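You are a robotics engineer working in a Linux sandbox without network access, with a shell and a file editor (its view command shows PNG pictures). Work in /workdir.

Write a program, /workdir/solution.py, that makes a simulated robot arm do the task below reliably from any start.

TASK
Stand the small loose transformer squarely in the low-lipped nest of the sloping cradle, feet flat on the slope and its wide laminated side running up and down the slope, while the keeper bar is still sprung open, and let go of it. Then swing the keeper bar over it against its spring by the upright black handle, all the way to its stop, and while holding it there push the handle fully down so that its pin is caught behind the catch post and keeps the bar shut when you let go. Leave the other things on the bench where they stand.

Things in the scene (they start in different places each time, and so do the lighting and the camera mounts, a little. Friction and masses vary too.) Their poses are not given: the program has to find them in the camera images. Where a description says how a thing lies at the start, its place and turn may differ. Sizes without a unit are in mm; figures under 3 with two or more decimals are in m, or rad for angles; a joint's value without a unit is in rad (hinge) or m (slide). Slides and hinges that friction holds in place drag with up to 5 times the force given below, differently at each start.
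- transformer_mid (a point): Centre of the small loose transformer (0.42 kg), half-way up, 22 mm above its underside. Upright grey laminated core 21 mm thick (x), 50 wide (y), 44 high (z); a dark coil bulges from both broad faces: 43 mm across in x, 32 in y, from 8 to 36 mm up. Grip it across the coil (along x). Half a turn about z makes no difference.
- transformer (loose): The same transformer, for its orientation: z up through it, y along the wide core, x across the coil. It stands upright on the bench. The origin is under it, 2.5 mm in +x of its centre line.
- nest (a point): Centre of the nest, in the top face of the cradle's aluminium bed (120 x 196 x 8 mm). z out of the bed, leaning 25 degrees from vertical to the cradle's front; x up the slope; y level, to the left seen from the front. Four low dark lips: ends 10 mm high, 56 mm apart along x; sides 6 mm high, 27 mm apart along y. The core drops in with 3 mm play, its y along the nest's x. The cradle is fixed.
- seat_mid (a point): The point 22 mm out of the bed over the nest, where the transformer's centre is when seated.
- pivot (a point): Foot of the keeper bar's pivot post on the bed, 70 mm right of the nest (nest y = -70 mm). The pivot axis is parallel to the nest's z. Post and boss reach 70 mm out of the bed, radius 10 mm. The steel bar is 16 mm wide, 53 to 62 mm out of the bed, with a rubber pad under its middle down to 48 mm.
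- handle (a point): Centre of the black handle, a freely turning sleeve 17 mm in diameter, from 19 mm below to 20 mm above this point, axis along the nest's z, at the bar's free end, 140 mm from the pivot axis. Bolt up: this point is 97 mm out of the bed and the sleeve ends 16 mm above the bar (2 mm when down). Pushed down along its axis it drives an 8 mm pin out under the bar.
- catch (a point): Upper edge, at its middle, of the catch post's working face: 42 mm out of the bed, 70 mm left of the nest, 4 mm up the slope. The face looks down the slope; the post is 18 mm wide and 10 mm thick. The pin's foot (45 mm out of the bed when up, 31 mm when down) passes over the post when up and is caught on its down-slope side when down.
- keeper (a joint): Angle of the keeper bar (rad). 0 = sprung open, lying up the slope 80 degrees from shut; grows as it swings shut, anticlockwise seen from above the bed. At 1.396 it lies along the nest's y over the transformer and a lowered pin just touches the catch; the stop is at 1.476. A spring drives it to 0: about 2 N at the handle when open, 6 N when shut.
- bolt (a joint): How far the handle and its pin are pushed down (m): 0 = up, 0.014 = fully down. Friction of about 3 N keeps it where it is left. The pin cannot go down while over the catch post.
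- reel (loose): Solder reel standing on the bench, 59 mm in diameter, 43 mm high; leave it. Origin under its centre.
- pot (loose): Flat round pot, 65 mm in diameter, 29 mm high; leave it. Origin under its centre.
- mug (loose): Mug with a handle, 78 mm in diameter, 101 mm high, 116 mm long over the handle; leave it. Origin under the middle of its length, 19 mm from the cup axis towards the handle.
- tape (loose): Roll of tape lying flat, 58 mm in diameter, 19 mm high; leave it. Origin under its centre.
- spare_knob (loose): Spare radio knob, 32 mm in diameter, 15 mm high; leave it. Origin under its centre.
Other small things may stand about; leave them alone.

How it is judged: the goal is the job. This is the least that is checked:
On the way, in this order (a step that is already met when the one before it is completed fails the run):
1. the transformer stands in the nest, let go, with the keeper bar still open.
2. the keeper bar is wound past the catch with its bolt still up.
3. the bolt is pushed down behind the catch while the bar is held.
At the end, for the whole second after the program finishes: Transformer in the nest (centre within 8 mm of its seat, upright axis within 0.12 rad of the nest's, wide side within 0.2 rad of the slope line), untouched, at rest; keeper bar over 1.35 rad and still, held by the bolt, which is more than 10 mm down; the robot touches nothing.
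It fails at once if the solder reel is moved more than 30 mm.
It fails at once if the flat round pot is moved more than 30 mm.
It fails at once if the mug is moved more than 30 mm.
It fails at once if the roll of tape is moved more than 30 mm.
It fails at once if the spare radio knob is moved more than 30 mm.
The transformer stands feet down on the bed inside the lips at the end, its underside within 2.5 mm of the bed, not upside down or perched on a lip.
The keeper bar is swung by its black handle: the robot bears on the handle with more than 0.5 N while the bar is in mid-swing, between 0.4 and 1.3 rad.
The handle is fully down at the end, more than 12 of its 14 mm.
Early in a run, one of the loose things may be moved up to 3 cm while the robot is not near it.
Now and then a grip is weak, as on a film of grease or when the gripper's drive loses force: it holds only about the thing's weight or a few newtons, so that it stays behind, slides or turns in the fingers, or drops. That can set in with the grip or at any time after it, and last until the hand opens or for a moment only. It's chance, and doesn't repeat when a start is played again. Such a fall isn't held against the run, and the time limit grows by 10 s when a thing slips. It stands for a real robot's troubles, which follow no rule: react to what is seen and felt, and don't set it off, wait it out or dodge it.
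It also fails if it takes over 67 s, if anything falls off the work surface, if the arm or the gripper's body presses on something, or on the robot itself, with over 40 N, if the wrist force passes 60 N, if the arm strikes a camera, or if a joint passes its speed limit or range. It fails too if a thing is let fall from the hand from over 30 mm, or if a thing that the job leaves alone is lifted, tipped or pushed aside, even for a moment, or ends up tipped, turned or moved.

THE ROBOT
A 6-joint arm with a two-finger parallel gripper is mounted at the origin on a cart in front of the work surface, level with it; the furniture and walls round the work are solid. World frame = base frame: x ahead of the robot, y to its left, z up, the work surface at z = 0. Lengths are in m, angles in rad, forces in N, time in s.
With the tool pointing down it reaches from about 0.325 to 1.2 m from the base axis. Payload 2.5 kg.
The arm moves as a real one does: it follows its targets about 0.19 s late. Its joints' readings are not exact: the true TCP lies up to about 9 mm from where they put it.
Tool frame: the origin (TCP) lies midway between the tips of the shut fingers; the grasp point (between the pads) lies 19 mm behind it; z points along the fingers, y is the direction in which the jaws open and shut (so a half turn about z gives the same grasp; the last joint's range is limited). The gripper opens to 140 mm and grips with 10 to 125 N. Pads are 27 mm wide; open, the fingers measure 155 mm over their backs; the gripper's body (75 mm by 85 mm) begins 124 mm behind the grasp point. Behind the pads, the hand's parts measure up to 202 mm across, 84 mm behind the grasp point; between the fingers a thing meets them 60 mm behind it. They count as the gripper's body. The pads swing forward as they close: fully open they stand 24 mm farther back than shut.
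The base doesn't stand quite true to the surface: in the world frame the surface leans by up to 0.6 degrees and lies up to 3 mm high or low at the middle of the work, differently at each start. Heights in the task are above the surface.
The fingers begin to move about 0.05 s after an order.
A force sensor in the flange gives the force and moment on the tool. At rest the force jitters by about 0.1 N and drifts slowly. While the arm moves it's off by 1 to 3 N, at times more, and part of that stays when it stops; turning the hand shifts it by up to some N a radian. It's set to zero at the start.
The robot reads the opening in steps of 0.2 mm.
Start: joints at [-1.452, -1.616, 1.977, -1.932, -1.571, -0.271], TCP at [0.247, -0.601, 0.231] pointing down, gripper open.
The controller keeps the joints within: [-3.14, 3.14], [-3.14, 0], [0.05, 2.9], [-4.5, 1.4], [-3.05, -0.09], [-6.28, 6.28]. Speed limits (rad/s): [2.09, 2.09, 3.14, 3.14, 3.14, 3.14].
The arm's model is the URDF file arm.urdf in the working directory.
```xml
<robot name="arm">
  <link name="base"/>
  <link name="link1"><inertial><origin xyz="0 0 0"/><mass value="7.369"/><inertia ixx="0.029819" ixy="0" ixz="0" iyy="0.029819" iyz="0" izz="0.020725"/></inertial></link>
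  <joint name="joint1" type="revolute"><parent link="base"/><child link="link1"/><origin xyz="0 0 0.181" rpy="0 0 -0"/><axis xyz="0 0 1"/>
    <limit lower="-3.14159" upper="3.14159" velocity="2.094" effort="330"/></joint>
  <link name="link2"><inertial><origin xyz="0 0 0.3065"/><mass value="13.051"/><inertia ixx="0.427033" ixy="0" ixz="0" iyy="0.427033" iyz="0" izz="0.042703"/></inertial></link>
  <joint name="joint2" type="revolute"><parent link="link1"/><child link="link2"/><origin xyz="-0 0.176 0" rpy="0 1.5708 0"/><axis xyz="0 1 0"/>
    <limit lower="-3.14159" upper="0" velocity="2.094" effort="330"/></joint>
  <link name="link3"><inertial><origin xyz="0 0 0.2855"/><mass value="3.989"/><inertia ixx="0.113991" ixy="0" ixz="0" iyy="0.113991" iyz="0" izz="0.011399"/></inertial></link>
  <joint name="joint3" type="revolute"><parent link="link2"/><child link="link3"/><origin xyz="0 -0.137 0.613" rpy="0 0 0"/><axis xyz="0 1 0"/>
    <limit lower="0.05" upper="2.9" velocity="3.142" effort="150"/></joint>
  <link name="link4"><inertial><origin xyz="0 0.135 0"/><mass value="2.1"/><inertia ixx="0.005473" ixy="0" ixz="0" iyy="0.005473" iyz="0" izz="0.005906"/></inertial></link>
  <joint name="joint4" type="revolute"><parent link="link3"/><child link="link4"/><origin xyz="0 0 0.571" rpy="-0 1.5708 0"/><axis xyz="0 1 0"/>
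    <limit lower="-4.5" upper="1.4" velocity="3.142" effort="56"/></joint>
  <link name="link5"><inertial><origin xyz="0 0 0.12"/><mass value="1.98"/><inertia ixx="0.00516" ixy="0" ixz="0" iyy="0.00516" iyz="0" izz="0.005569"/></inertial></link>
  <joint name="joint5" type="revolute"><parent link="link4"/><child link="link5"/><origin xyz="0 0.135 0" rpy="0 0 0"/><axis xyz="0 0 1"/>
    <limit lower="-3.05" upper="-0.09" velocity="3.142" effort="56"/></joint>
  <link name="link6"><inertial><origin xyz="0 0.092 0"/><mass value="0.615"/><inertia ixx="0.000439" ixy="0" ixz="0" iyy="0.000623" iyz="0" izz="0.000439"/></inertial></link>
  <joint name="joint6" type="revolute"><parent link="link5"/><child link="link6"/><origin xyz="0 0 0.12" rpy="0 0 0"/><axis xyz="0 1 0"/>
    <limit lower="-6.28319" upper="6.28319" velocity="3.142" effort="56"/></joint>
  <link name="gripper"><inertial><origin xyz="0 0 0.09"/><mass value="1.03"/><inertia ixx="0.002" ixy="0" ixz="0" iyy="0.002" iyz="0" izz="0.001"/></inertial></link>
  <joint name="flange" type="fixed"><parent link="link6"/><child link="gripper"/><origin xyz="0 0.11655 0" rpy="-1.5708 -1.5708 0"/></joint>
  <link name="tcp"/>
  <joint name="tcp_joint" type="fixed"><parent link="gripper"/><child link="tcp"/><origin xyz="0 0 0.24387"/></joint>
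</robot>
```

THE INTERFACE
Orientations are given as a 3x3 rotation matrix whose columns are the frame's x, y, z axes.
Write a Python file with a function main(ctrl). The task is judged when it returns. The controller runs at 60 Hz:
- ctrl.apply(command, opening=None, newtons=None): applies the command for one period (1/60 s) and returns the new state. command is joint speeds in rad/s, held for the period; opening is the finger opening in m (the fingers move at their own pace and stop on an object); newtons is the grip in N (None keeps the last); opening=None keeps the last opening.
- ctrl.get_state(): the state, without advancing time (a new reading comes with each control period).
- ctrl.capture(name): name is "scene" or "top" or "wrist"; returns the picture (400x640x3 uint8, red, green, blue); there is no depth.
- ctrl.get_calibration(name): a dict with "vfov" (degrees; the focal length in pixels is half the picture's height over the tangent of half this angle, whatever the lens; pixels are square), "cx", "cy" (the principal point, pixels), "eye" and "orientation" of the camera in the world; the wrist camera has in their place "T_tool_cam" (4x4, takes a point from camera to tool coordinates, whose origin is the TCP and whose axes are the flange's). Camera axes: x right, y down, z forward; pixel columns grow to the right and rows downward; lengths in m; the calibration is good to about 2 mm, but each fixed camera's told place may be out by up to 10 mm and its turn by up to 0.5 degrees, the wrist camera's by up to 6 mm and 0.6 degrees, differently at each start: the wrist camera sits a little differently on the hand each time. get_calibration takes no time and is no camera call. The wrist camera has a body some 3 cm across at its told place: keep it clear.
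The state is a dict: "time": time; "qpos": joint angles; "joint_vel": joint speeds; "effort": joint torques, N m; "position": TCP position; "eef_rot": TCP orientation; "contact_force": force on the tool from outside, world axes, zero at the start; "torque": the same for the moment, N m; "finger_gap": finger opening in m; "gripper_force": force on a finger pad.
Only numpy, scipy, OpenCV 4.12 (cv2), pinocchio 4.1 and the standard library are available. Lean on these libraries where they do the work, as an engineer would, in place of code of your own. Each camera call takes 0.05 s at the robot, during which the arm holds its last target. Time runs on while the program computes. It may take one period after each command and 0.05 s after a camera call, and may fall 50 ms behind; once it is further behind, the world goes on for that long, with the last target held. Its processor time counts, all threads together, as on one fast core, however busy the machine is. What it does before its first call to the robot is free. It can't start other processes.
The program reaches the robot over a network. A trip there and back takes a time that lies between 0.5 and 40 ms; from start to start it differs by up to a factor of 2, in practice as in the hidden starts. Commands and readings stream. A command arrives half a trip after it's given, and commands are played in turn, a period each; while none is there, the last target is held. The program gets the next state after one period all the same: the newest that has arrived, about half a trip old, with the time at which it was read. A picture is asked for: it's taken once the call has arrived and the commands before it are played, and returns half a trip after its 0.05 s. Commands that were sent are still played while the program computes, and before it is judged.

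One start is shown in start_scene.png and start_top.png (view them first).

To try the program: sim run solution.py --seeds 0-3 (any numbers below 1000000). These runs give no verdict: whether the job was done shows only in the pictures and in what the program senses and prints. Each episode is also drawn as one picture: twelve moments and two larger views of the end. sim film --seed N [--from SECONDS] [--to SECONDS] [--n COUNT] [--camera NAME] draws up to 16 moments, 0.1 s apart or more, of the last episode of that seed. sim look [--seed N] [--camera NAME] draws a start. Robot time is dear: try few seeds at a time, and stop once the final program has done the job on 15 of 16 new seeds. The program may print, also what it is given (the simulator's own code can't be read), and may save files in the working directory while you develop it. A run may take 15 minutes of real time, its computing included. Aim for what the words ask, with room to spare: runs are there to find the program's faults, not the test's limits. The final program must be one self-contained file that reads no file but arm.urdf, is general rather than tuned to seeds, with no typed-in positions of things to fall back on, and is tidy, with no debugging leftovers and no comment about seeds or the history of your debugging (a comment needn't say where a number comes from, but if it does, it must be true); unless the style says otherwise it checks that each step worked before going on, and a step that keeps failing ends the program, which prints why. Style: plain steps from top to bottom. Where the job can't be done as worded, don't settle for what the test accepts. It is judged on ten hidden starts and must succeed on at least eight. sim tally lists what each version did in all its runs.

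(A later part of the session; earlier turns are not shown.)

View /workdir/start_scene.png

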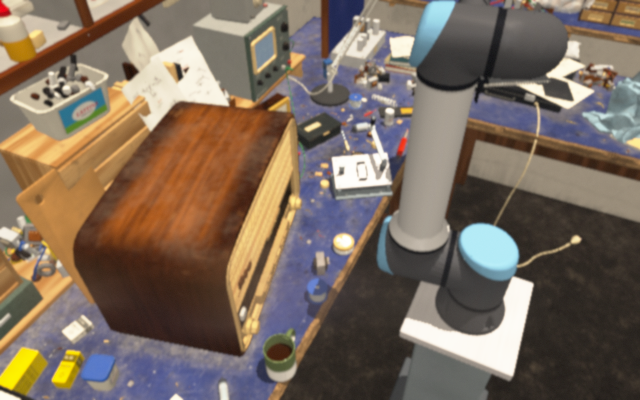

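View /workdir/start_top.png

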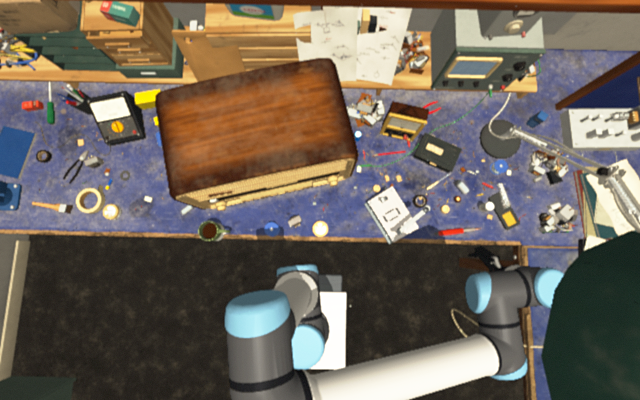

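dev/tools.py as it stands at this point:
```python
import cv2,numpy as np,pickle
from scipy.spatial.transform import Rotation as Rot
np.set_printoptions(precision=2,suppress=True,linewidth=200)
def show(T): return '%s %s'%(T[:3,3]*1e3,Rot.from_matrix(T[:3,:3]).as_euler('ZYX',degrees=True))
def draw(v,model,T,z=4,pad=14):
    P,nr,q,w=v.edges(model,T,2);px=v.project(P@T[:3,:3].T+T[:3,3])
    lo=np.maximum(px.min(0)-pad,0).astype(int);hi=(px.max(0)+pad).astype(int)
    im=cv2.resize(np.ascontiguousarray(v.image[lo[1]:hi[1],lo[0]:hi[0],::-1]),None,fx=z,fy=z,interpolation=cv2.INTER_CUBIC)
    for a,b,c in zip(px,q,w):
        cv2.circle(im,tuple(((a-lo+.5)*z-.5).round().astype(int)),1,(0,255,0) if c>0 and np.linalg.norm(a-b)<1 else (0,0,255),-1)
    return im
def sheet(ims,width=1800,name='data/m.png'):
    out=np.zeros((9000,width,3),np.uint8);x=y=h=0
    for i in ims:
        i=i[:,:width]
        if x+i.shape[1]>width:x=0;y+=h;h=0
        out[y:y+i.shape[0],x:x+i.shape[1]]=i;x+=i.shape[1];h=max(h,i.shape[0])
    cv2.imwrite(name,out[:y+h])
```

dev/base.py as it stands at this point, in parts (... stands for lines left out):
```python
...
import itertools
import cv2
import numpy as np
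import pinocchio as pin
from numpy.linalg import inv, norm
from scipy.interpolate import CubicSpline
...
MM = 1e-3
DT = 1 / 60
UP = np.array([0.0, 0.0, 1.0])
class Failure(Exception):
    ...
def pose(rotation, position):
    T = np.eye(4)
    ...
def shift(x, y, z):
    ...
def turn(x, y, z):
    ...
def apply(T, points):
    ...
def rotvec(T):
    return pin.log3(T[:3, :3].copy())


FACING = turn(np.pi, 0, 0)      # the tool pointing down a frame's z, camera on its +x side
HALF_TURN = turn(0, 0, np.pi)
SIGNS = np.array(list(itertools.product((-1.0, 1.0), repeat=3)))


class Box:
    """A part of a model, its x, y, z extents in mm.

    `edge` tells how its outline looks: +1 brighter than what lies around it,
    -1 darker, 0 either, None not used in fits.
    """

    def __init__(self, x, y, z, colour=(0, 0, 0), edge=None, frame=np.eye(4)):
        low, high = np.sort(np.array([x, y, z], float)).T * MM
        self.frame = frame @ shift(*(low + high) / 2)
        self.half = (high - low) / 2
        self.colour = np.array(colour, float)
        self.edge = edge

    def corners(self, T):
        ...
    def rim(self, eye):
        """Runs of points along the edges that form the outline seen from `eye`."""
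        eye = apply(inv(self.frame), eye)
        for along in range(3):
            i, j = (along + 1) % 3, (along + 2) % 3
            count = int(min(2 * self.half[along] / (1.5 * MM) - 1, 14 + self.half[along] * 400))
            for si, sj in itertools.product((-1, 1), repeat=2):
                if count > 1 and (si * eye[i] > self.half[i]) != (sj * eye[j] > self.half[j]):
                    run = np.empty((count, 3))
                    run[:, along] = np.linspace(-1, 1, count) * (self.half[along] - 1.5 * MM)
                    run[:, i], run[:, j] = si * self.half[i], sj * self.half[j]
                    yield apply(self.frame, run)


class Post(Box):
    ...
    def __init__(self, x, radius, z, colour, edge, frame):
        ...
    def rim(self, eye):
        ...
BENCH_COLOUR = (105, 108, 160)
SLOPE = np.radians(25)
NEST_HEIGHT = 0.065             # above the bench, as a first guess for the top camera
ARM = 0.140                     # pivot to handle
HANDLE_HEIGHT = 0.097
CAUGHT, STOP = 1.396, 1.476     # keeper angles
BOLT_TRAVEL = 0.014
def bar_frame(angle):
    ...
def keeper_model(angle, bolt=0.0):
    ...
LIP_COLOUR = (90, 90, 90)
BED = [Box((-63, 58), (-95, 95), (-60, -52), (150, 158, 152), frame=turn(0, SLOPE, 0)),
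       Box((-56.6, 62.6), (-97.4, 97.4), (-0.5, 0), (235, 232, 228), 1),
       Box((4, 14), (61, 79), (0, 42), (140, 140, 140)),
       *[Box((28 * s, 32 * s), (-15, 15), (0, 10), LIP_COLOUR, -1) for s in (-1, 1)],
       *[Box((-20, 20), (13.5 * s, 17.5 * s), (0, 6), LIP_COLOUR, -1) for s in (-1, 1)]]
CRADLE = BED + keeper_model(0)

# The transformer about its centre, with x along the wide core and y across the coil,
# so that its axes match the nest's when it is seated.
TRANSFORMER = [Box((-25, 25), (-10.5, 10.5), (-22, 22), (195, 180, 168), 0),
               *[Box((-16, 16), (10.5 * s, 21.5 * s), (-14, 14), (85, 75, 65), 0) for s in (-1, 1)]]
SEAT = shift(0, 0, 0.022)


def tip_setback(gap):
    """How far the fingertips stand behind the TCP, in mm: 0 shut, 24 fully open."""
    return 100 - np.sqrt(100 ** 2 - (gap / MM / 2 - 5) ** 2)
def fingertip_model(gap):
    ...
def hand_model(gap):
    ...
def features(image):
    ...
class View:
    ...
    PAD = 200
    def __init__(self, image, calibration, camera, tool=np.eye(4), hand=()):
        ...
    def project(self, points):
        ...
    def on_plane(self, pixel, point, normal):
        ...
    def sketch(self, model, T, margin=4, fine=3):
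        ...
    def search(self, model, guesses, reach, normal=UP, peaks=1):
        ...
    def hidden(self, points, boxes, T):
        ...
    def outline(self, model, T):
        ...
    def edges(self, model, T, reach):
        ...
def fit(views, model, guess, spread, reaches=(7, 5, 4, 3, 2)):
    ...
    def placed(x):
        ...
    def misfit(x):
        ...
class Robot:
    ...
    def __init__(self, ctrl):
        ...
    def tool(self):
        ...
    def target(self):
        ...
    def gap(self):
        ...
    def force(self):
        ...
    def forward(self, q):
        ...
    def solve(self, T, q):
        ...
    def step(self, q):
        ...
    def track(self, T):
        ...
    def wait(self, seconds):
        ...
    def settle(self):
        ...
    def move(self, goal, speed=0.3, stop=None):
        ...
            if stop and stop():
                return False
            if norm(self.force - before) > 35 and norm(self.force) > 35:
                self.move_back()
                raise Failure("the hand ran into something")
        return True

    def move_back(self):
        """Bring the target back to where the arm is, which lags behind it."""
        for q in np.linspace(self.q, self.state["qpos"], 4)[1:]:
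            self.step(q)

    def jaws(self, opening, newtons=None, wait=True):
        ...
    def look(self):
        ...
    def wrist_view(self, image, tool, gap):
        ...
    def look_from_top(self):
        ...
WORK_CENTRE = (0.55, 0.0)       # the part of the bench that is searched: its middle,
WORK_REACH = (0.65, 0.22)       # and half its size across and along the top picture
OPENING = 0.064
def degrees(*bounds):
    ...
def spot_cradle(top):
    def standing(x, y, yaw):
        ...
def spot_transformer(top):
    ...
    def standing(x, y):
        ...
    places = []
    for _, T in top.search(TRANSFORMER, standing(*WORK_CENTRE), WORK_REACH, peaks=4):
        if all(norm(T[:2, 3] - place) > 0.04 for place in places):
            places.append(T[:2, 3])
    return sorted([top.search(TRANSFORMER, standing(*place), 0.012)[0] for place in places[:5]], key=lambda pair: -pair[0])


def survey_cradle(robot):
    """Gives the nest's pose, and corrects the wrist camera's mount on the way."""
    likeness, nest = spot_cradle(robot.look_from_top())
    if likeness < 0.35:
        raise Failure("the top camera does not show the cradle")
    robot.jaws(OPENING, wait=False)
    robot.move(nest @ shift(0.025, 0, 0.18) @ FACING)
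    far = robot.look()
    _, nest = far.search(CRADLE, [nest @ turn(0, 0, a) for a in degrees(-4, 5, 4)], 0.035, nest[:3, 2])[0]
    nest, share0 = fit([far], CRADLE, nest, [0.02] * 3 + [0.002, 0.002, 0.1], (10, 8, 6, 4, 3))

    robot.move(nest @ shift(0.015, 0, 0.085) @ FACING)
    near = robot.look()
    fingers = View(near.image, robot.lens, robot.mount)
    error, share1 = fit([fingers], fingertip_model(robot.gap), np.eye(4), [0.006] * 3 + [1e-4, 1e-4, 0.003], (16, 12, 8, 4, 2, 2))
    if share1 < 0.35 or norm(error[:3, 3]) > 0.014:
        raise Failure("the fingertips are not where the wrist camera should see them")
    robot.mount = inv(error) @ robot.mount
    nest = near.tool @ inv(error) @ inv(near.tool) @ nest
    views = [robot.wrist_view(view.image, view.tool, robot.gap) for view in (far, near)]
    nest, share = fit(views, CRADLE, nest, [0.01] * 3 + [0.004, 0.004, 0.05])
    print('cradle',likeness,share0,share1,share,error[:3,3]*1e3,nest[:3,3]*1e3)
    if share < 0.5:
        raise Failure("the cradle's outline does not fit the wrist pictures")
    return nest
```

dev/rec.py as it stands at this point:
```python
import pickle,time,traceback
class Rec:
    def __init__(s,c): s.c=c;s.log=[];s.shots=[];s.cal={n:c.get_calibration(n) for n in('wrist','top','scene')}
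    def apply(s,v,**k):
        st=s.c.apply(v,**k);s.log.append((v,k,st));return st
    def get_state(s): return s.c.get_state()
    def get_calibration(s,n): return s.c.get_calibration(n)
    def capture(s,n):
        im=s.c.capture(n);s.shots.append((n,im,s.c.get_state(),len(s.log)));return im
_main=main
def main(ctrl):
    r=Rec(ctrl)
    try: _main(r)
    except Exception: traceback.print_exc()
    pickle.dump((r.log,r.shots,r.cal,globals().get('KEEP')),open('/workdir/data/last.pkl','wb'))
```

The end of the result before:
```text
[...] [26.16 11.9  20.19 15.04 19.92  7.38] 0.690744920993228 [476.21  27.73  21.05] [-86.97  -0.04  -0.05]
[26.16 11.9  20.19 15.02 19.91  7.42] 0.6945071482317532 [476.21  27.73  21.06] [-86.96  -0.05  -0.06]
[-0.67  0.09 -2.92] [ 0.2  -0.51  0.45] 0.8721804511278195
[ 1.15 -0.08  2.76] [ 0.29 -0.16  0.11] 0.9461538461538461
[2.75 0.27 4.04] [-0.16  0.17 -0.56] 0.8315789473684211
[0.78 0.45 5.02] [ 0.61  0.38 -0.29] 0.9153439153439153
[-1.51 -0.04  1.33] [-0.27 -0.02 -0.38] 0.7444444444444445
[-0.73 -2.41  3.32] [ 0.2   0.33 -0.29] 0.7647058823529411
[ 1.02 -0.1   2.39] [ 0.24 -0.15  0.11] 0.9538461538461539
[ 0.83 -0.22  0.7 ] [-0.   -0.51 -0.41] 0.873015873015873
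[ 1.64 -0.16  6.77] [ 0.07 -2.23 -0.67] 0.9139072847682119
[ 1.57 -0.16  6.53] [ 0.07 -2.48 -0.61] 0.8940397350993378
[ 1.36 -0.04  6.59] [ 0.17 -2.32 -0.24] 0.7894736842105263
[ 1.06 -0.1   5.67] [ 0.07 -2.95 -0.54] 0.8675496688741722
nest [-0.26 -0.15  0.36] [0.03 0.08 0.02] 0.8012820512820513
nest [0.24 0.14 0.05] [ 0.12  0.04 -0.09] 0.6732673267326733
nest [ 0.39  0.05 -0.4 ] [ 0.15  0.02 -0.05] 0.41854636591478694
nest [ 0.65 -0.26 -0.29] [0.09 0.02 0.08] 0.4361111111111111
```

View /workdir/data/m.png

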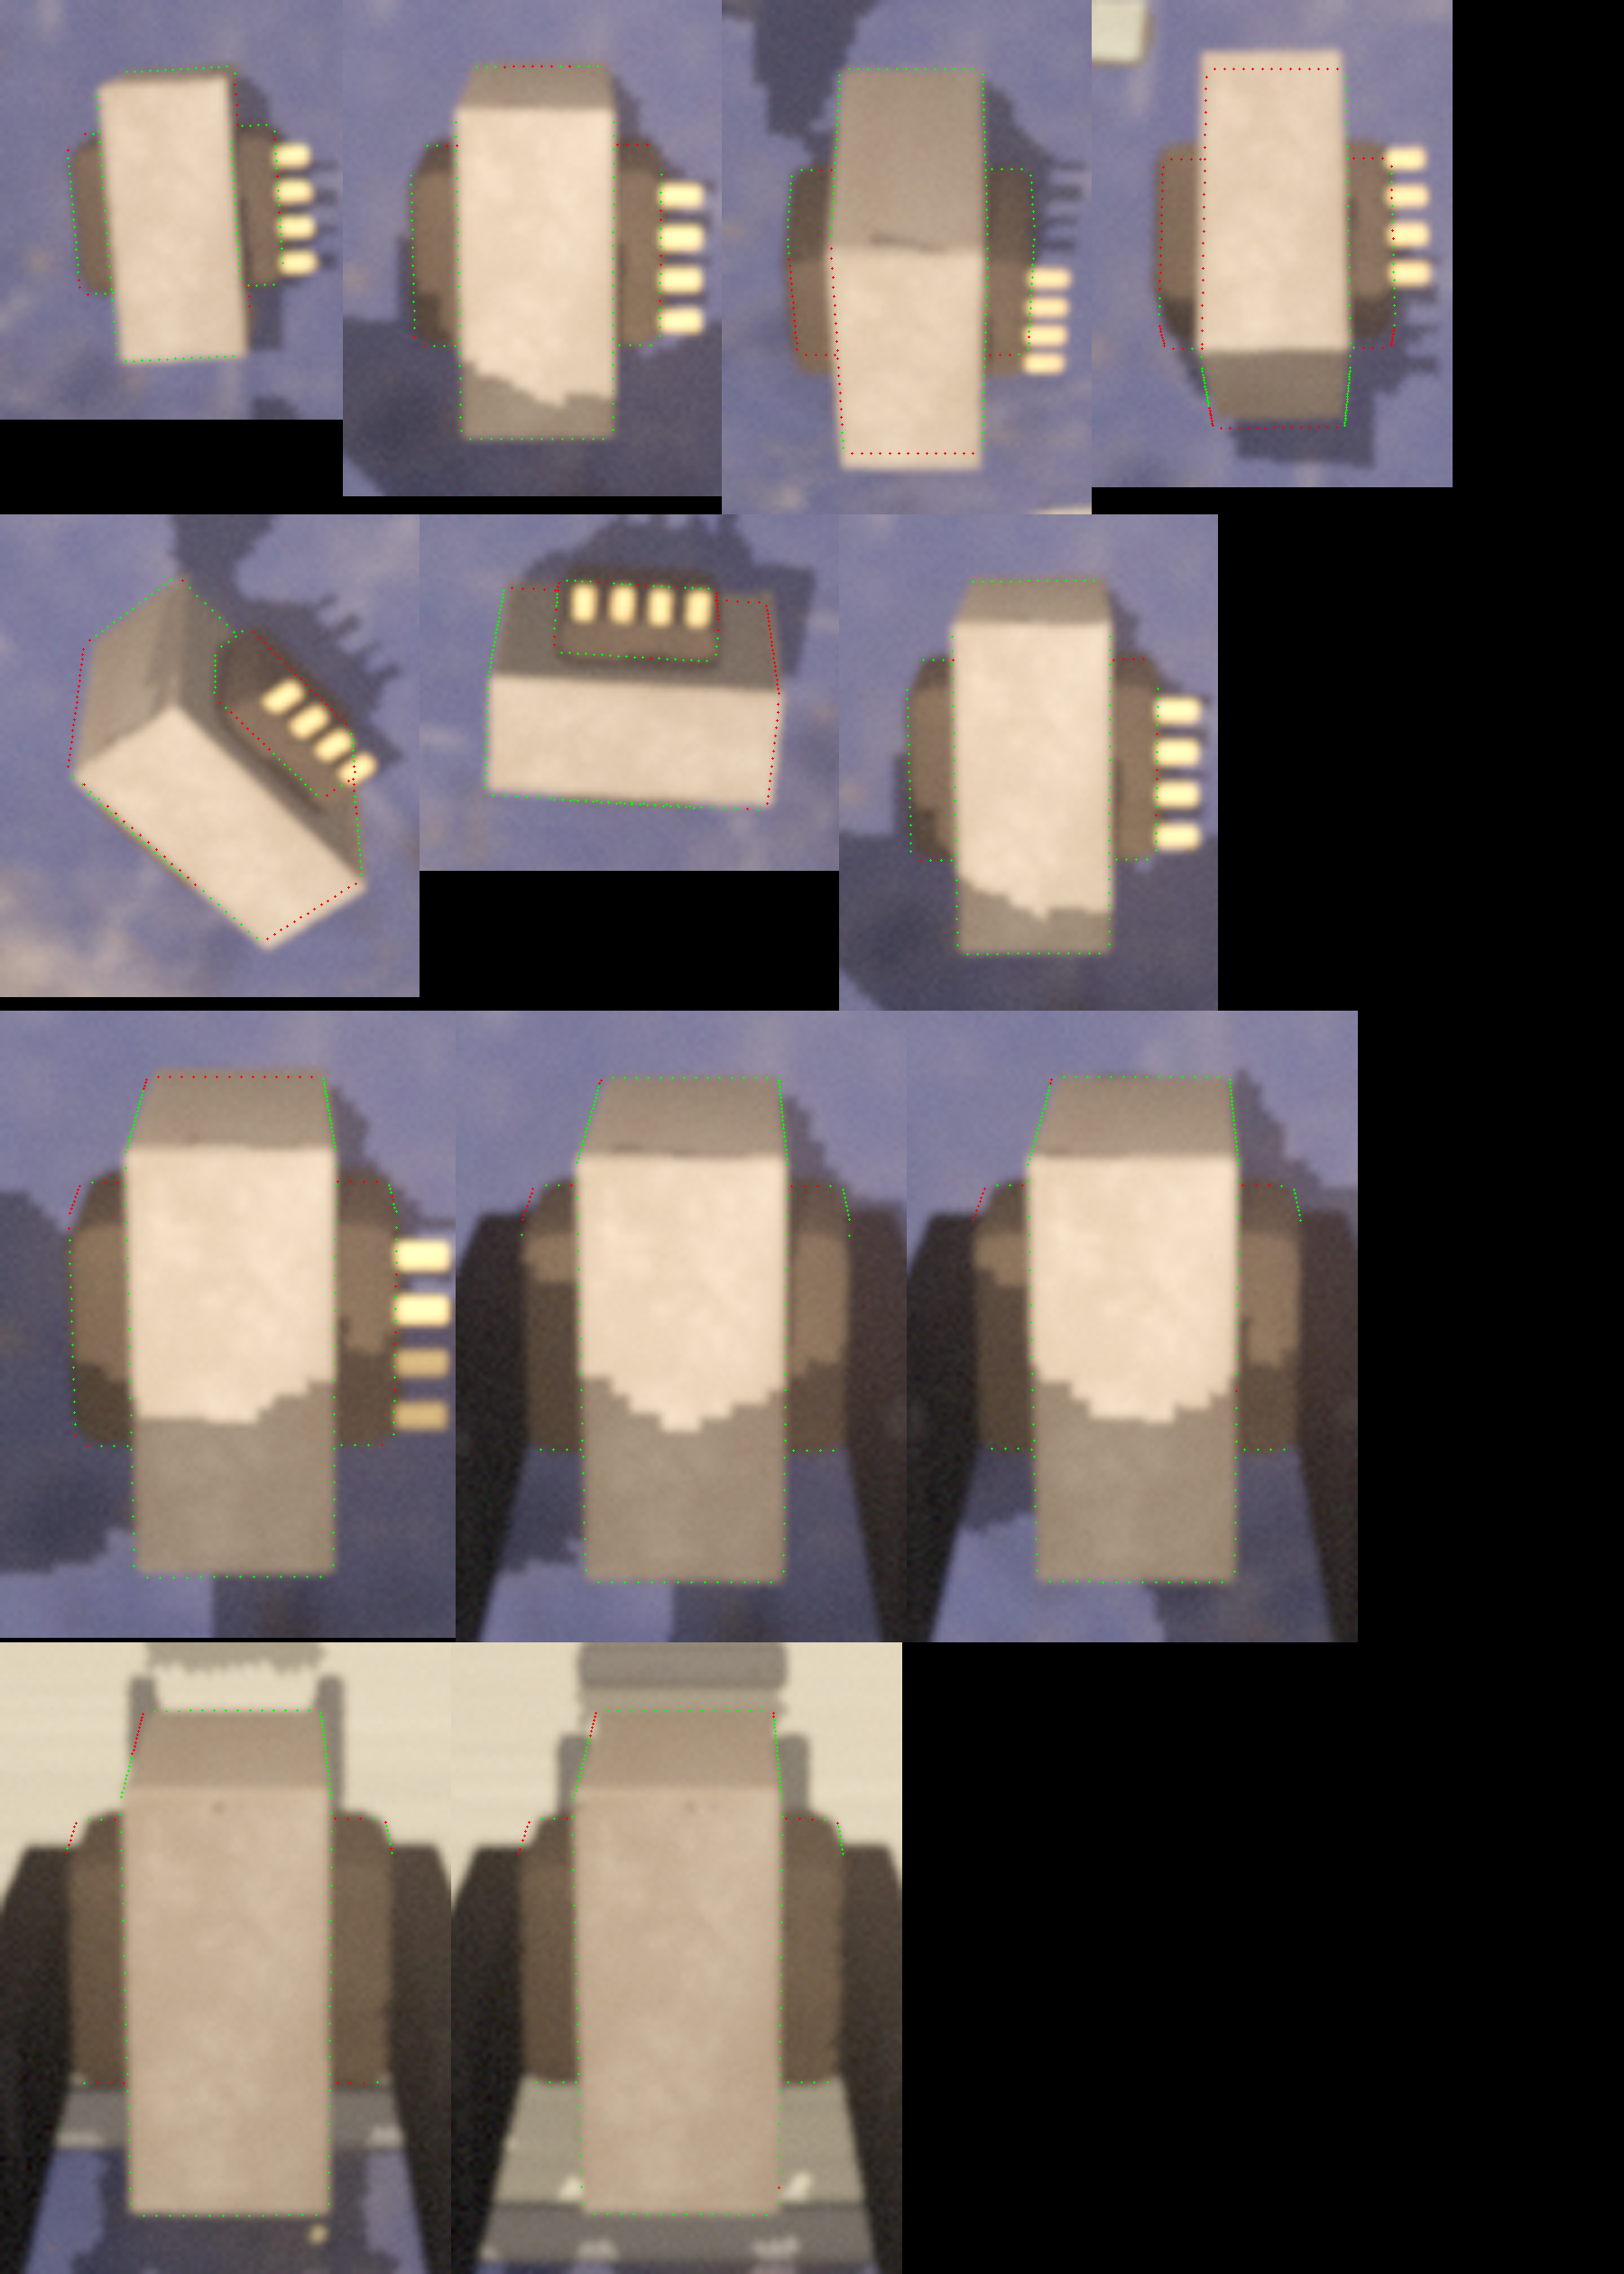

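```bash
cd /workdir; cat > dev/t6.py <<'E'
exec(open('dev/t5.py').read().split("def mk")[0])
class Full(Box):
    def rim(self, eye):
        eye = apply(inv(self.frame), eye)
        for along in range(3):
            i, j = (along + 1) % 3, (along + 2) % 3
            count = int(2 * self.half[along] / (1.5 * MM) - 1)
            for si, sj in itertools.product((-1, 1), repeat=2):
                if (si * eye[i] > self.half[i]) or (sj * eye[j] > self.half[j]):
                    run = np.empty((count, 3))
                    run[:, along] = np.linspace(-1, 1, count) * (self.half[along] - 1.5 * MM)
                    run[:, i], run[:, j] = si * self.half[i], sj * self.half[j]
                    yield apply(self.frame, run)
def mk(d): return [Full((-d[0],d[0]),(-d[1],d[1]),(-d[2],d[2]),edge=0),*[Box((-d[3],d[3]),(d[1]*s,d[4]*s),(-d[5],d[5]),edge=0) for s in(-1,1)]]
d=np.array([25.8,11.7,22,14,19.8,12.]);X=K['X']@shift(0,0,.002)
Ts=[fit([v],mk(d),X,[.01,.01,.002,.001,.001,.1])[0] for v in O]
for it in range(6):
    obs=[]
    for v,T in zip(O,Ts):
        P,nr,e,w=v.edges(mk(d),T,3 if it<4 else 2);A=abs(P)*1e3;G=np.zeros((len(P),3,6))
        for k in range(6): G[:,k%3,k]=np.sign(P[:,k%3])*(abs(A[:,k%3]-d[k])<.01)
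        obs.append((v,P,nr,e,w,G))
    at=lambda x,i:X@shift(*(x[6:9]+x[10+3*i:13+3*i])*MM)@turn(0,0,x[9]*.01)
    f=lambda x:np.concatenate([w*((v.project(apply(at(x,i),P+G@x[:6]*MM))-e)*nr).sum(1) for i,(v,P,nr,e,w,G) in enumerate(obs)]+[np.tile(x[10:]*.5,20)])
    x=least_squares(f,np.zeros(34),loss='cauchy',f_scale=.7).x;d=d+x[:6];Ts=[at(x,i) for i in range(8)];X=X@shift(*x[6:9]*MM)@turn(0,0,x[9]*.01);print(d,show(X))
print(x[10:].reshape(-1,3))
ims=[draw(v,mk(d),T,4) for v,T in zip(O,Ts)]
for v in O: T,q=fit([v],mk(d),X,[.01]*3+[.002,.002,.1]);print(show(inv(X)@T),q)
for v in V[10:]:
    T,q=fit([v],mk(d),v.tool@FACING@shift(0,0,.008),[.01,.002,.01,.01,.2,.01]);print(show(inv(v.tool@FACING)@T),q);ims.append(draw(v,mk(d),T,4))
sheet(ims)
E
python dev/t6.py
```

View /workdir/data/m.png

```text
[26.18 11.91 21.64 14.1  19.67 10.88] [475.95  27.39  21.78] [-86.95   0.    -0.  ]
[26.18 11.89 21.64 14.22 19.69 10.75] [475.94  27.36  21.81] [-86.88   0.    -0.  ]
[26.18 11.89 21.64 14.26 19.69 10.69] [475.94  27.36  21.81] [-86.87   0.    -0.  ]
[26.17 11.89 21.66 14.26 19.69 10.7 ] [475.94  27.35  21.83] [-86.87   0.    -0.  ]
[26.17 11.89 21.66 14.23 19.69 10.75] [475.94  27.37  21.8 ] [-86.87   0.    -0.  ]
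[26.17 11.9  21.66 14.24 19.7  10.74] [475.94  27.37  21.78] [-86.87   0.    -0.  ]
[[-0.2  -0.49 -0.03]
 [ 0.4   0.19 -0.07]
 [-0.35  0.66  0.85]
 [ 1.4   0.77  0.55]
 [-1.09 -0.52 -0.02]
 [-1.02 -1.74 -0.18]
 [ 0.34  0.17 -0.14]
 [ 0.54  0.1  -0.97]]
[-0.31 -0.53 -0.14] [0.22 0.01 0.02] 0.8054054054054054
[ 0.43  0.2  -0.06] [0.24 0.01 0.01] 0.9681528662420382
[0.37 0.69 1.71] [-0.34  0.03 -0.08] 0.9411764705882353
[0.76 0.81 2.47] [ 0.7   0.   -0.06] 0.9409282700421941
[-1.49 -0.26 -0.65] [-0.72  0.02 -0.03] 0.8263888888888888
[-1.06 -2.29  0.76] [ 0.08  0.03 -0.01] 0.891566265060241
[ 0.27  0.19 -0.49] [0.21 0.02 0.01] 0.9745222929936306
[ 0.22  0.13 -1.8 ] [-0.25  0.04 -0.08] 0.8565400843881856
[ 1.56 -0.34  5.42] [ 0.16  0.05 -1.05] 0.9704433497536946
[ 1.53 -0.33  5.25] [ 0.16  0.04 -0.92] 0.9802955665024631
[ 1.41 -0.24  5.54] [ 0.23  0.71 -0.74] 0.8866995073891626
[ 0.96 -0.28  4.41] [ 0.13  0.93 -0.97] 0.916256157635468
```

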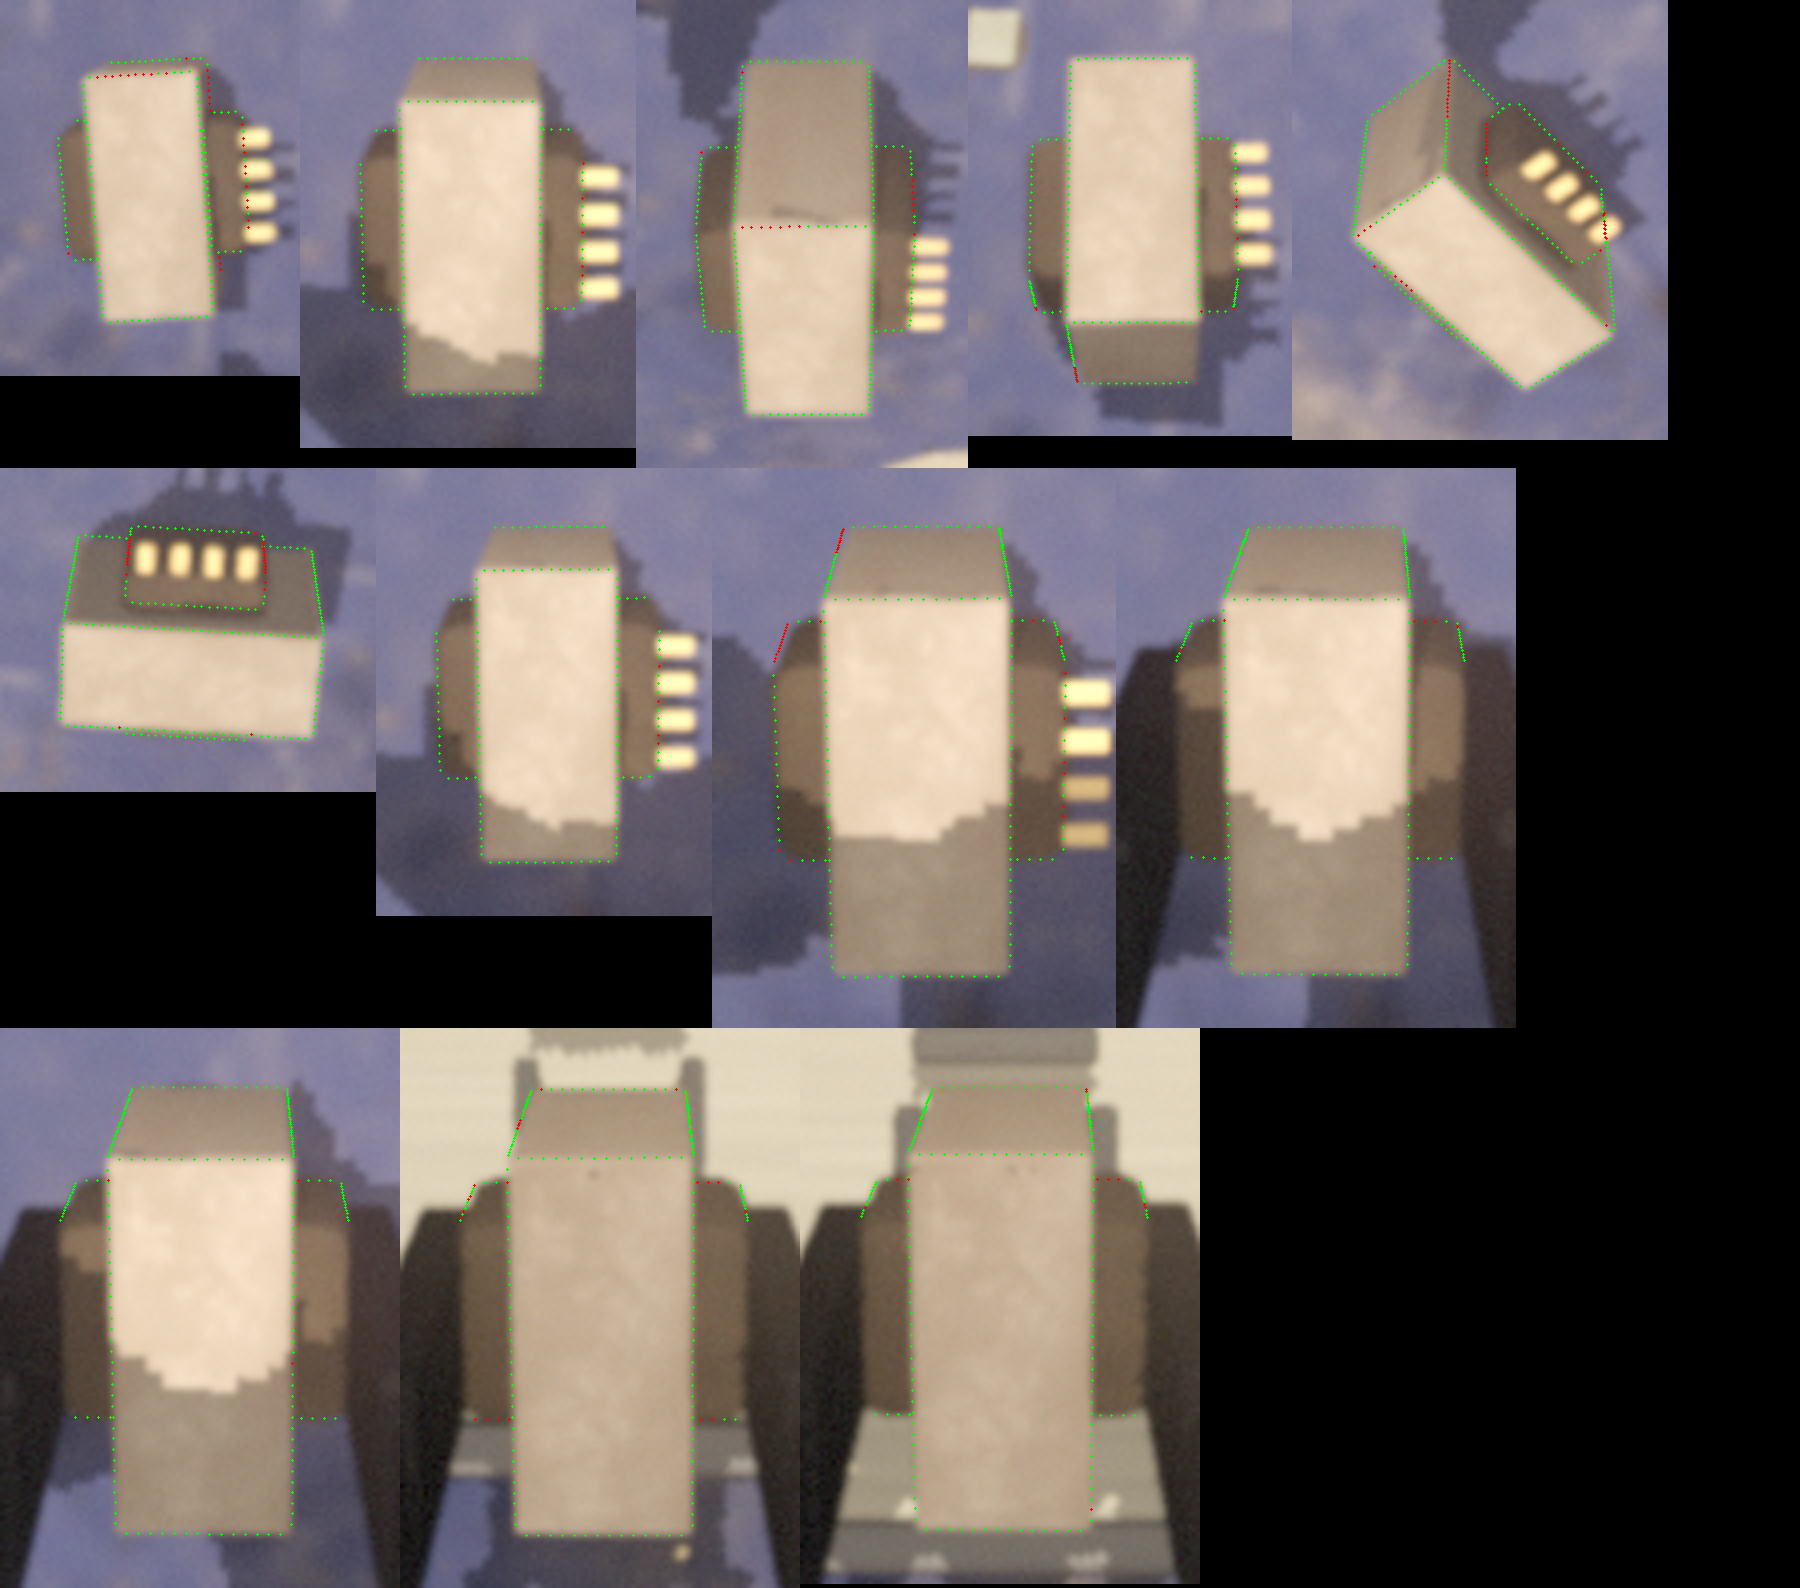

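```bash
cd /workdir; python - <<'E'
s=open('dev/base.py').read()
s=s.replace('''    -1 darker, 0 either, None not used in fits.
    """

    def __init__(self, x, y, z, colour=(0, 0, 0), edge=None, frame=np.eye(4)):''','''    -1 darker, 0 either, None not used in fits. With `creases`, the edges between
    two visible faces count as outline too.
    """

    def __init__(self, x, y, z, colour=(0, 0, 0), edge=None, frame=np.eye(4), creases=False):''')
s=s.replace("        self.edge = edge\n","        self.edge, self.creases = edge, creases\n")
s=s.replace("""                if count > 1 and (si * eye[i] > self.half[i]) != (sj * eye[j] > self.half[j]):
""","""                faces_seen = int(si * eye[i] > self.half[i]) + int(sj * eye[j] > self.half[j])
                if count > 1 and 1 <= faces_seen <= 1 + self.creases:
""")
s=s.replace("""# so that its axes match the nest's when it is seated.
TRANSFORMER = [Box((-25, 25), (-10.5, 10.5), (-22, 22), (195, 180, 168), 0),
               *[Box((-16, 16), (10.5 * s, 21.5 * s), (-14, 14), (85, 75, 65), 0) for s in (-1, 1)]]""","""# so that its axes match the nest's when it is seated. Sizes as they look in pictures.
TRANSFORMER = [Box((-26.1, 26.1), (-11.9, 11.9), (-21.7, 21.7), (195, 180, 168), 0, creases=True),
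               *[Box((-14.2, 14.2), (11.9 * s, 19.7 * s), (-10.8, 10.8), (85, 75, 65), 0) for s in (-1, 1)]]""")
s=s.replace('''    def move_back(self):''','''    def creep(self, way, speed, newtons):
        """Feel along the vector `way`. Gives how far it got when `newtons` pushed back, or None."""
        start, rest = self.target, self.wait(0.1)
        origin, direction = self.tool[:3, 3], way / norm(way)
        for share in np.append(np.linspace(0, 1, round(norm(way) / speed / DT) + 1), np.ones(20)):
            self.track(shift(*way * share) @ start)
            if (rest - self.force) @ direction > newtons:
                travel = (self.tool[:3, 3] - origin) @ direction
                self.move_back()
                return travel
        return None

    def move_back(self):''')
s=s[:s.index("def survey_cradle")]
open('dev/base.py','w').write(s)
E
cat > dev/task.py <<'E'
def survey_cradle(robot, nest):
    """Refine the nest's pose, correcting the wrist camera's mount on the way."""
    robot.jaws(OPENING, wait=False)
    robot.move(nest @ shift(0.025, 0, 0.18) @ FACING)
    far = robot.look()
    _, nest = far.search(CRADLE, [nest @ turn(0, 0, a) for a in degrees(-4, 5, 4)], 0.035, nest[:3, 2])[0]
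    nest, share = fit([far], CRADLE, nest, [0.02] * 3 + [0.002, 0.002, 0.1], (10, 8, 6, 4, 3))
    if share < 0.5:
        raise Failure("the wrist camera does not show the cradle")

    robot.move(nest @ shift(0.015, 0, 0.085) @ FACING)
    near = robot.look()
    error, share = fit([View(near.image, robot.lens, robot.mount)], fingertip_model(robot.gap), np.eye(4),
                       [0.006] * 3 + [1e-4, 1e-4, 0.003], (16, 12, 8, 4, 2, 2))
    print('  fingers',error[:3,3]*1e3,share) #DBG
    if share < 0.35 or norm(error[:3, 3]) > 0.014:
        raise Failure("the fingertips are not where the wrist camera should see them")
    robot.mount = inv(error) @ robot.mount
    nest = near.tool @ inv(error) @ inv(near.tool) @ nest
    views = [robot.wrist_view(view.image, view.tool, robot.gap) for view in (far, near)]
    nest, share = fit(views, CRADLE, nest, [0.01] * 3 + [0.004, 0.004, 0.05])
    print('  nest',show(nest),share) #DBG
    if share < 0.5:
        raise Failure("the cradle's outline does not fit the wrist pictures")
    return nest


def facing_away(T, nest):
    """T or its half turn: the one that keeps the camera from the back of the bench."""
    wanted = nest[:3, 0] - T[:3, 3] / norm(T[:3, 3])
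    return T if T[:2, 0] @ wanted[:2] > 0 else T @ HALF_TURN


def find_transformer(robot, nest, places):
    for place in places:
        over = facing_away(shift(*place) @ turn(0, 0, np.arctan2(place[1], place[0]) + np.pi / 2), nest)
        robot.move(over @ shift(-0.01, 0, 0.14) @ FACING)
        far = robot.look()
        guesses = [over @ turn(0, 0, yaw) for yaw in degrees(-90, 90, 10)]
        found = far.search(TRANSFORMER, guesses, 0.06)[:3]
        T, share = max([fit([far], TRANSFORMER, T, STANDING) for _, T in found], key=lambda pair: pair[1])
        print('  far',[round(f[0],2) for f in found],show(T),share) #DBG
        if share < 0.5:
            continue
        T = facing_away(T, nest)
        robot.move(T @ shift(0, 0, 0.055) @ FACING)
        near = robot.look()
        _, T = near.search(TRANSFORMER, [T], 0.008)[0]
        T, share = fit([near], TRANSFORMER, T, STANDING)
        print('  near',show(T),share) #DBG
        if share > 0.55:
            return T
    raise Failure("the transformer is not to be seen")


# ---------------------------------------------------------------- seating the transformer

STANDING = [0.01, 0.01, 0.01, 0.003, 0.003, 0.2]
IN_HAND = [0.008, 0.001, 0.008, 0.005, 0.15, 0.005]
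GRASP = shift(0, 0, -0.013) @ FACING    # the tool in the transformer's frame
GRIP = 60
CARRY_HEIGHT = 0.075


def in_hand(view, expected):
    T, share = fit([view], TRANSFORMER, view.tool @ expected, IN_HAND)
    held = inv(view.tool) @ T
    print('  held',show(GRASP@held),share) #DBG
    return held if share > 0.55 else None


def pick(robot, T):
    robot.move(T @ GRASP, 0.1)
    robot.settle()
    robot.jaws(0, GRIP)
    held = in_hand(robot.look(), inv(GRASP))
    for height in (0.012, CARRY_HEIGHT):
        robot.move(shift(0, 0, height) @ T @ GRASP, 0.1)
        held = in_hand(robot.look(), held)
        if held is None:
            raise Failure("lost")
    return held


def seat(robot, nest, held):
    robot.move(nest @ shift(0, 0, 0.035) @ SEAT @ inv(held))
    view = robot.look()
    held = in_hand(view, held)
    if held is None:
        raise Failure("lost")
    view.hand = view.hand + [Box((-29, 29), (-24, 24), (-24, 24), frame=held)]
    here, share = fit([view], CRADLE, nest, [0.002] * 3 + [0.001, 0.001, 0.005], (4, 3, 2))
    print('  nest again',show(inv(nest)@here),share) #DBG
    robot.move(here @ shift(0, 0, 0.013) @ SEAT @ inv(held), 0.1)
    robot.settle()
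    travel = robot.creep(-0.017 * here[:3, 2], 0.008, 6)
    print('  touch',travel,robot.state['time']) #DBG
    robot.settle()
    robot.jaws(0.058)
    robot.move(nest @ shift(0, 0, 0.075) @ FACING, 0.1)
    view = robot.look()
    T, share = fit([view], TRANSFORMER, here @ SEAT, [0.005] * 3 + [0.1] * 3)
    print('  seated',show(inv(here@SEAT)@T),share) #DBG


# ---------------------------------------------------------------- shutting the keeper

class Keeper:
    """The hand's hold on the handle: a keeper angle, and how far it has given way outwards and upwards."""

    GRIP_HEIGHT = HANDLE_HEIGHT - 0.010

    def __init__(self, robot, nest):
        self.robot, self.nest = robot, nest
        self.angle, self.out, self.up = 0.0, 0.0, 0.0
        self.zero = np.zeros(3)

    def tool(self, above=0.0):
        place = shift(ARM + self.out, 0, self.GRIP_HEIGHT + self.up + above)
        return self.nest @ bar_frame(self.angle) @ place @ HALF_TURN @ FACING

    def felt(self):
        """The keeper angle that the hand has reached, and the force on it: outwards, onwards, upwards."""
        x, y, _ = apply(inv(self.nest @ bar_frame(0)), self.robot.tool[:3, 3])
        angle = np.arctan2(y, x)
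        return angle, (self.robot.force - self.zero) @ (self.nest @ bar_frame(angle))[:3, :3]

    def swing(self, angles, pull, stop=None):
        """Follow the angles, yielding along the bar and keeping `pull` newtons upwards on the handle."""
        for self.angle in angles:
            angle, force = self.felt()
            if stop and stop(angle, force):
                self.angle = angle
                return True
            self.out += 0.15 * MM * DT * (force[0] - np.clip(force[0], -2, 2))
            self.up += 0.15 * MM * DT * (force[2] + pull)
            self.robot.track(self.tool())
        return False


def ramp(start, end, seconds):
    u = np.linspace(0, 1, round(seconds / DT) + 1)[1:]
    return start + (end - start) * u * u * (3 - 2 * u)


def steady(start, end, rate):
    return np.linspace(start, end, round(abs(end - start) / rate / DT) + 2)[1:]


def shut_keeper(robot, nest):
    keeper = Keeper(robot, nest)
    robot.move(nest @ shift(0, 0, 0.15) @ FACING)
    robot.move(keeper.tool(0.06))
    view = robot.look()
    view.hand = view.hand + [Box((-31, 31), (-26, 26), (0, 46), frame=inv(view.tool) @ nest)]
    keeper.nest, share = fit([view], CRADLE, nest, [0.003] * 3 + [0.002, 0.002, 0.005])
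    print('  nest at handle',show(inv(nest)@keeper.nest),share) #DBG
    bar = keeper.nest @ bar_frame(0)
    T, share = fit([view], keeper_model(0)[2:], keeper.nest, [0.003,0.003,0.0003,1e-4,1e-4,1e-4]) #DBG
    print('  handle',show(inv(keeper.nest)@T),share) #DBG
    robot.jaws(0.040, wait=False)
    robot.move(keeper.tool(), 0.1)
    robot.settle()
    keeper.zero = robot.wait(0.15)
    robot.jaws(0, 25)
    print('  gripped',robot.gap,keeper.felt(),robot.state['time']) #DBG
    keeper.swing(ramp(0, 1.42, 2.8), 3, lambda a, f: f[1] < -25)
    keeper.swing(np.full(20, keeper.angle), 3)
    spring = keeper.felt()[1][1]
    print('  swung',keeper.out,keeper.up,keeper.felt(),robot.state['time']) #DBG
    hit = keeper.swing(steady(keeper.angle, STOP + 0.07, 0.07), 3, lambda a, f: f[1] < spring - 7)
    print('  stop',hit,keeper.out,keeper.up,keeper.felt(),robot.state['time']) #DBG
    keeper.angle += 0.004
    robot.move(keeper.tool())
    robot.jaws(0, GRIP)
    robot.settle()
    print('  hold',keeper.felt()) #DBG
    travel = robot.creep(-0.020 * keeper.nest[:3, 2], 0.010, 28)
    print('  pushed',travel,keeper.felt(),robot.state['time']) #DBG
    keeper.up -= travel or 0.02
    keeper.swing(steady(keeper.angle, 1.44, 0.15), -3)
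    keeper.swing(np.full(20, keeper.angle), -3)
    spring = keeper.felt()[1][1]
    print('  eased',keeper.out,keeper.up,keeper.felt(),robot.state['time']) #DBG
    hit = keeper.swing(steady(keeper.angle, CAUGHT - 0.06, 0.07), -3, lambda a, f: f[1] > spring + 6)
    print('  caught',hit,keeper.out,keeper.up,keeper.felt(),robot.state['time']) #DBG
    robot.move(keeper.tool())
    robot.jaws(0.058)
    robot.move(keeper.tool(0.06), 0.1)
    view = robot.look()
    KEEP['knest'] = keeper.nest #DBG


def main(ctrl):
    robot = Robot(ctrl)
    try:
        top = robot.look_from_top()
        likeness, rough = spot_cradle(top)
        if likeness < 0.35:
            raise Failure("the top camera does not show the cradle")
        places = spot_transformer(top)
        nest = survey_cradle(robot, rough)
        KEEP.update(nest=nest, mount=robot.mount) #DBG
        offset = (nest - rough)[:3, 3] * (1, 1, 0)
        robot.move(nest @ shift(0, 0, 0.13) @ FACING)
        T = find_transformer(robot, nest, [T[:3, 3] + offset for _, T in places[:2]])
        held = pick(robot, T)
        seat(robot, nest, held)
        shut_keeper(robot, nest)
    except Failure as why:
        print(f"stopped at {robot.state['time']:.1f} s: {why}")
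E
cat > dev/rec.py <<'E'
import pickle,time,traceback
from scipy.spatial.transform import Rotation as _Rot
np.set_printoptions(precision=2,suppress=True,linewidth=200)
def show(T): return '%s %s'%(T[:3,3]*1e3,_Rot.from_matrix(T[:3,:3]).as_euler('ZYX',degrees=True))
KEEP={}
class Rec:
    def __init__(s,c): s.c=c;s.log=[];s.shots=[];s.cal={n:c.get_calibration(n) for n in('wrist','top','scene')}
    def apply(s,v,**k):
        st=s.c.apply(v,**k);s.log.append((v,k,st));return st
    def get_state(s): return s.c.get_state()
    def get_calibration(s,n): return s.c.get_calibration(n)
    def capture(s,n):
        im=s.c.capture(n);s.shots.append((n,im,s.c.get_state(),len(s.log)));return im
_main=main
def main(ctrl):
    r=Rec(ctrl)
    try: _main(r)
    except Exception: print(traceback.format_exc())
    pickle.dump((r.log,r.shots,r.cal,KEEP),open('/workdir/data/last.pkl','wb'))
E
cat > dev/go.sh <<'E'
cd /workdir; cat dev/base.py dev/task.py $EXTRA dev/rec.py > dev/run.py
for s in "$@"; do sim run dev/run.py --seeds $s | grep -v '^1 run\|printed:'; mv data/last.pkl data/r$s$TAG.pkl; done
E
cat > dev/plot.py <<'E'
import sys;sys.path.insert(0,'dev')
from tools import *
log,sh,cal,K=pickle.load(open(f'data/r{sys.argv[1]}.pkl','rb'));a,b,n=map(float,sys.argv[2:5])
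for v,k,s in log[::int(n)]:
    if a<=s['time']<=b: print('%.2f'%s['time'],(s['position']-K['nest'][:3,3])@K['nest'][:3,:3]*1e3,'Ftool',s['contact_force']@s['eef_rot'],'gap %.1f g %.1f'%(s['finger_gap']*1e3,s['gripper_force']))
E
bash dev/go.sh 0
```

```text
seed 0: ran (34.15 s, 0.54 s of it while the program computed)
  peaks (forces smoothed over 0.04 s; joint_speed as a share of its limit): {'wrist_N': 41.99, 'joint_speed': 0.72}
      fingers [-4.61  0.01 -4.72] 0.5576923076923077
      nest [ 479.35 -324.77   63.14] [-71.78 -24.69   0.15] 0.7845433255269321
      far [0.65, 0.52, 0.34] [444.84 139.68  27.89] [-82.61  -0.01  -0.03] 0.8727272727272727
      near [444.43 138.5   26.46] [-82.55   0.02  -0.01] 0.9928057553956835
      held [-0.37 -0.27 -2.57] [ 0.06  0.2  -0.05] 0.9932885906040269
      held [-0.33 -0.23 -2.54] [ 0.11  0.01 -0.1 ] 0.972972972972973
      held [-1.16 -0.25 -4.26] [ 0.16 -1.8  -0.12] 0.8986486486486487
      held [-0.91 -0.24 -3.66] [ 0.13  0.54 -0.09] 0.9395973154362416
      nest again [ 0.15 -0.31 -0.46] [-0.02  0.    0.02] 0.908695652173913
      touch 0.007237569156756942 15.4667
      seated [-1.76  0.54  5.56] [-0.11  1.49  1.13] 0.9496402877697842
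      nest at handle [ 0.63 -0.68 -1.6 ] [ 0.38  0.05 -0.22] 0.740072202166065
      handle [ 0.31  0.05 -0.01] [0. 0. 0.] 0.8125
      gripped 0.015876 (np.float64(0.0008411912730348182), array([-0.63,  1.72,  1.85])) 22.0083
      swung 0.001263939752569615 0.0006004333671825695 (np.float64(1.414124745844671), array([ 3.6 , -5.24, -3.2 ])) 25.1417
      stop True 0.001428546849097368 0.0005587676238300732 (np.float64(1.485838003921138), array([  1.68, -12.93,  -9.79])) 26.425
      hold (np.float64(1.4813348201581766), array([ 1.32, -9.41, -3.69]))
      pushed 0.014867775635461844 (np.float64(1.4724973528063363), array([-3.69, -3.46, 31.2 ])) 29.5583
      eased 0.0013852483445190077 -0.013545292892490738 (np.float64(1.4357694035938657), array([ 2.75, -4.22,  0.48])) 30.2417
      caught True 0.001409420410403335 -0.013600471269391047 (np.float64(1.392727723965683), array([0.87, 2.1 , 8.46])) 31.075
seed 0 drawn, picture: /workdir/pics/film_9_0.png
```

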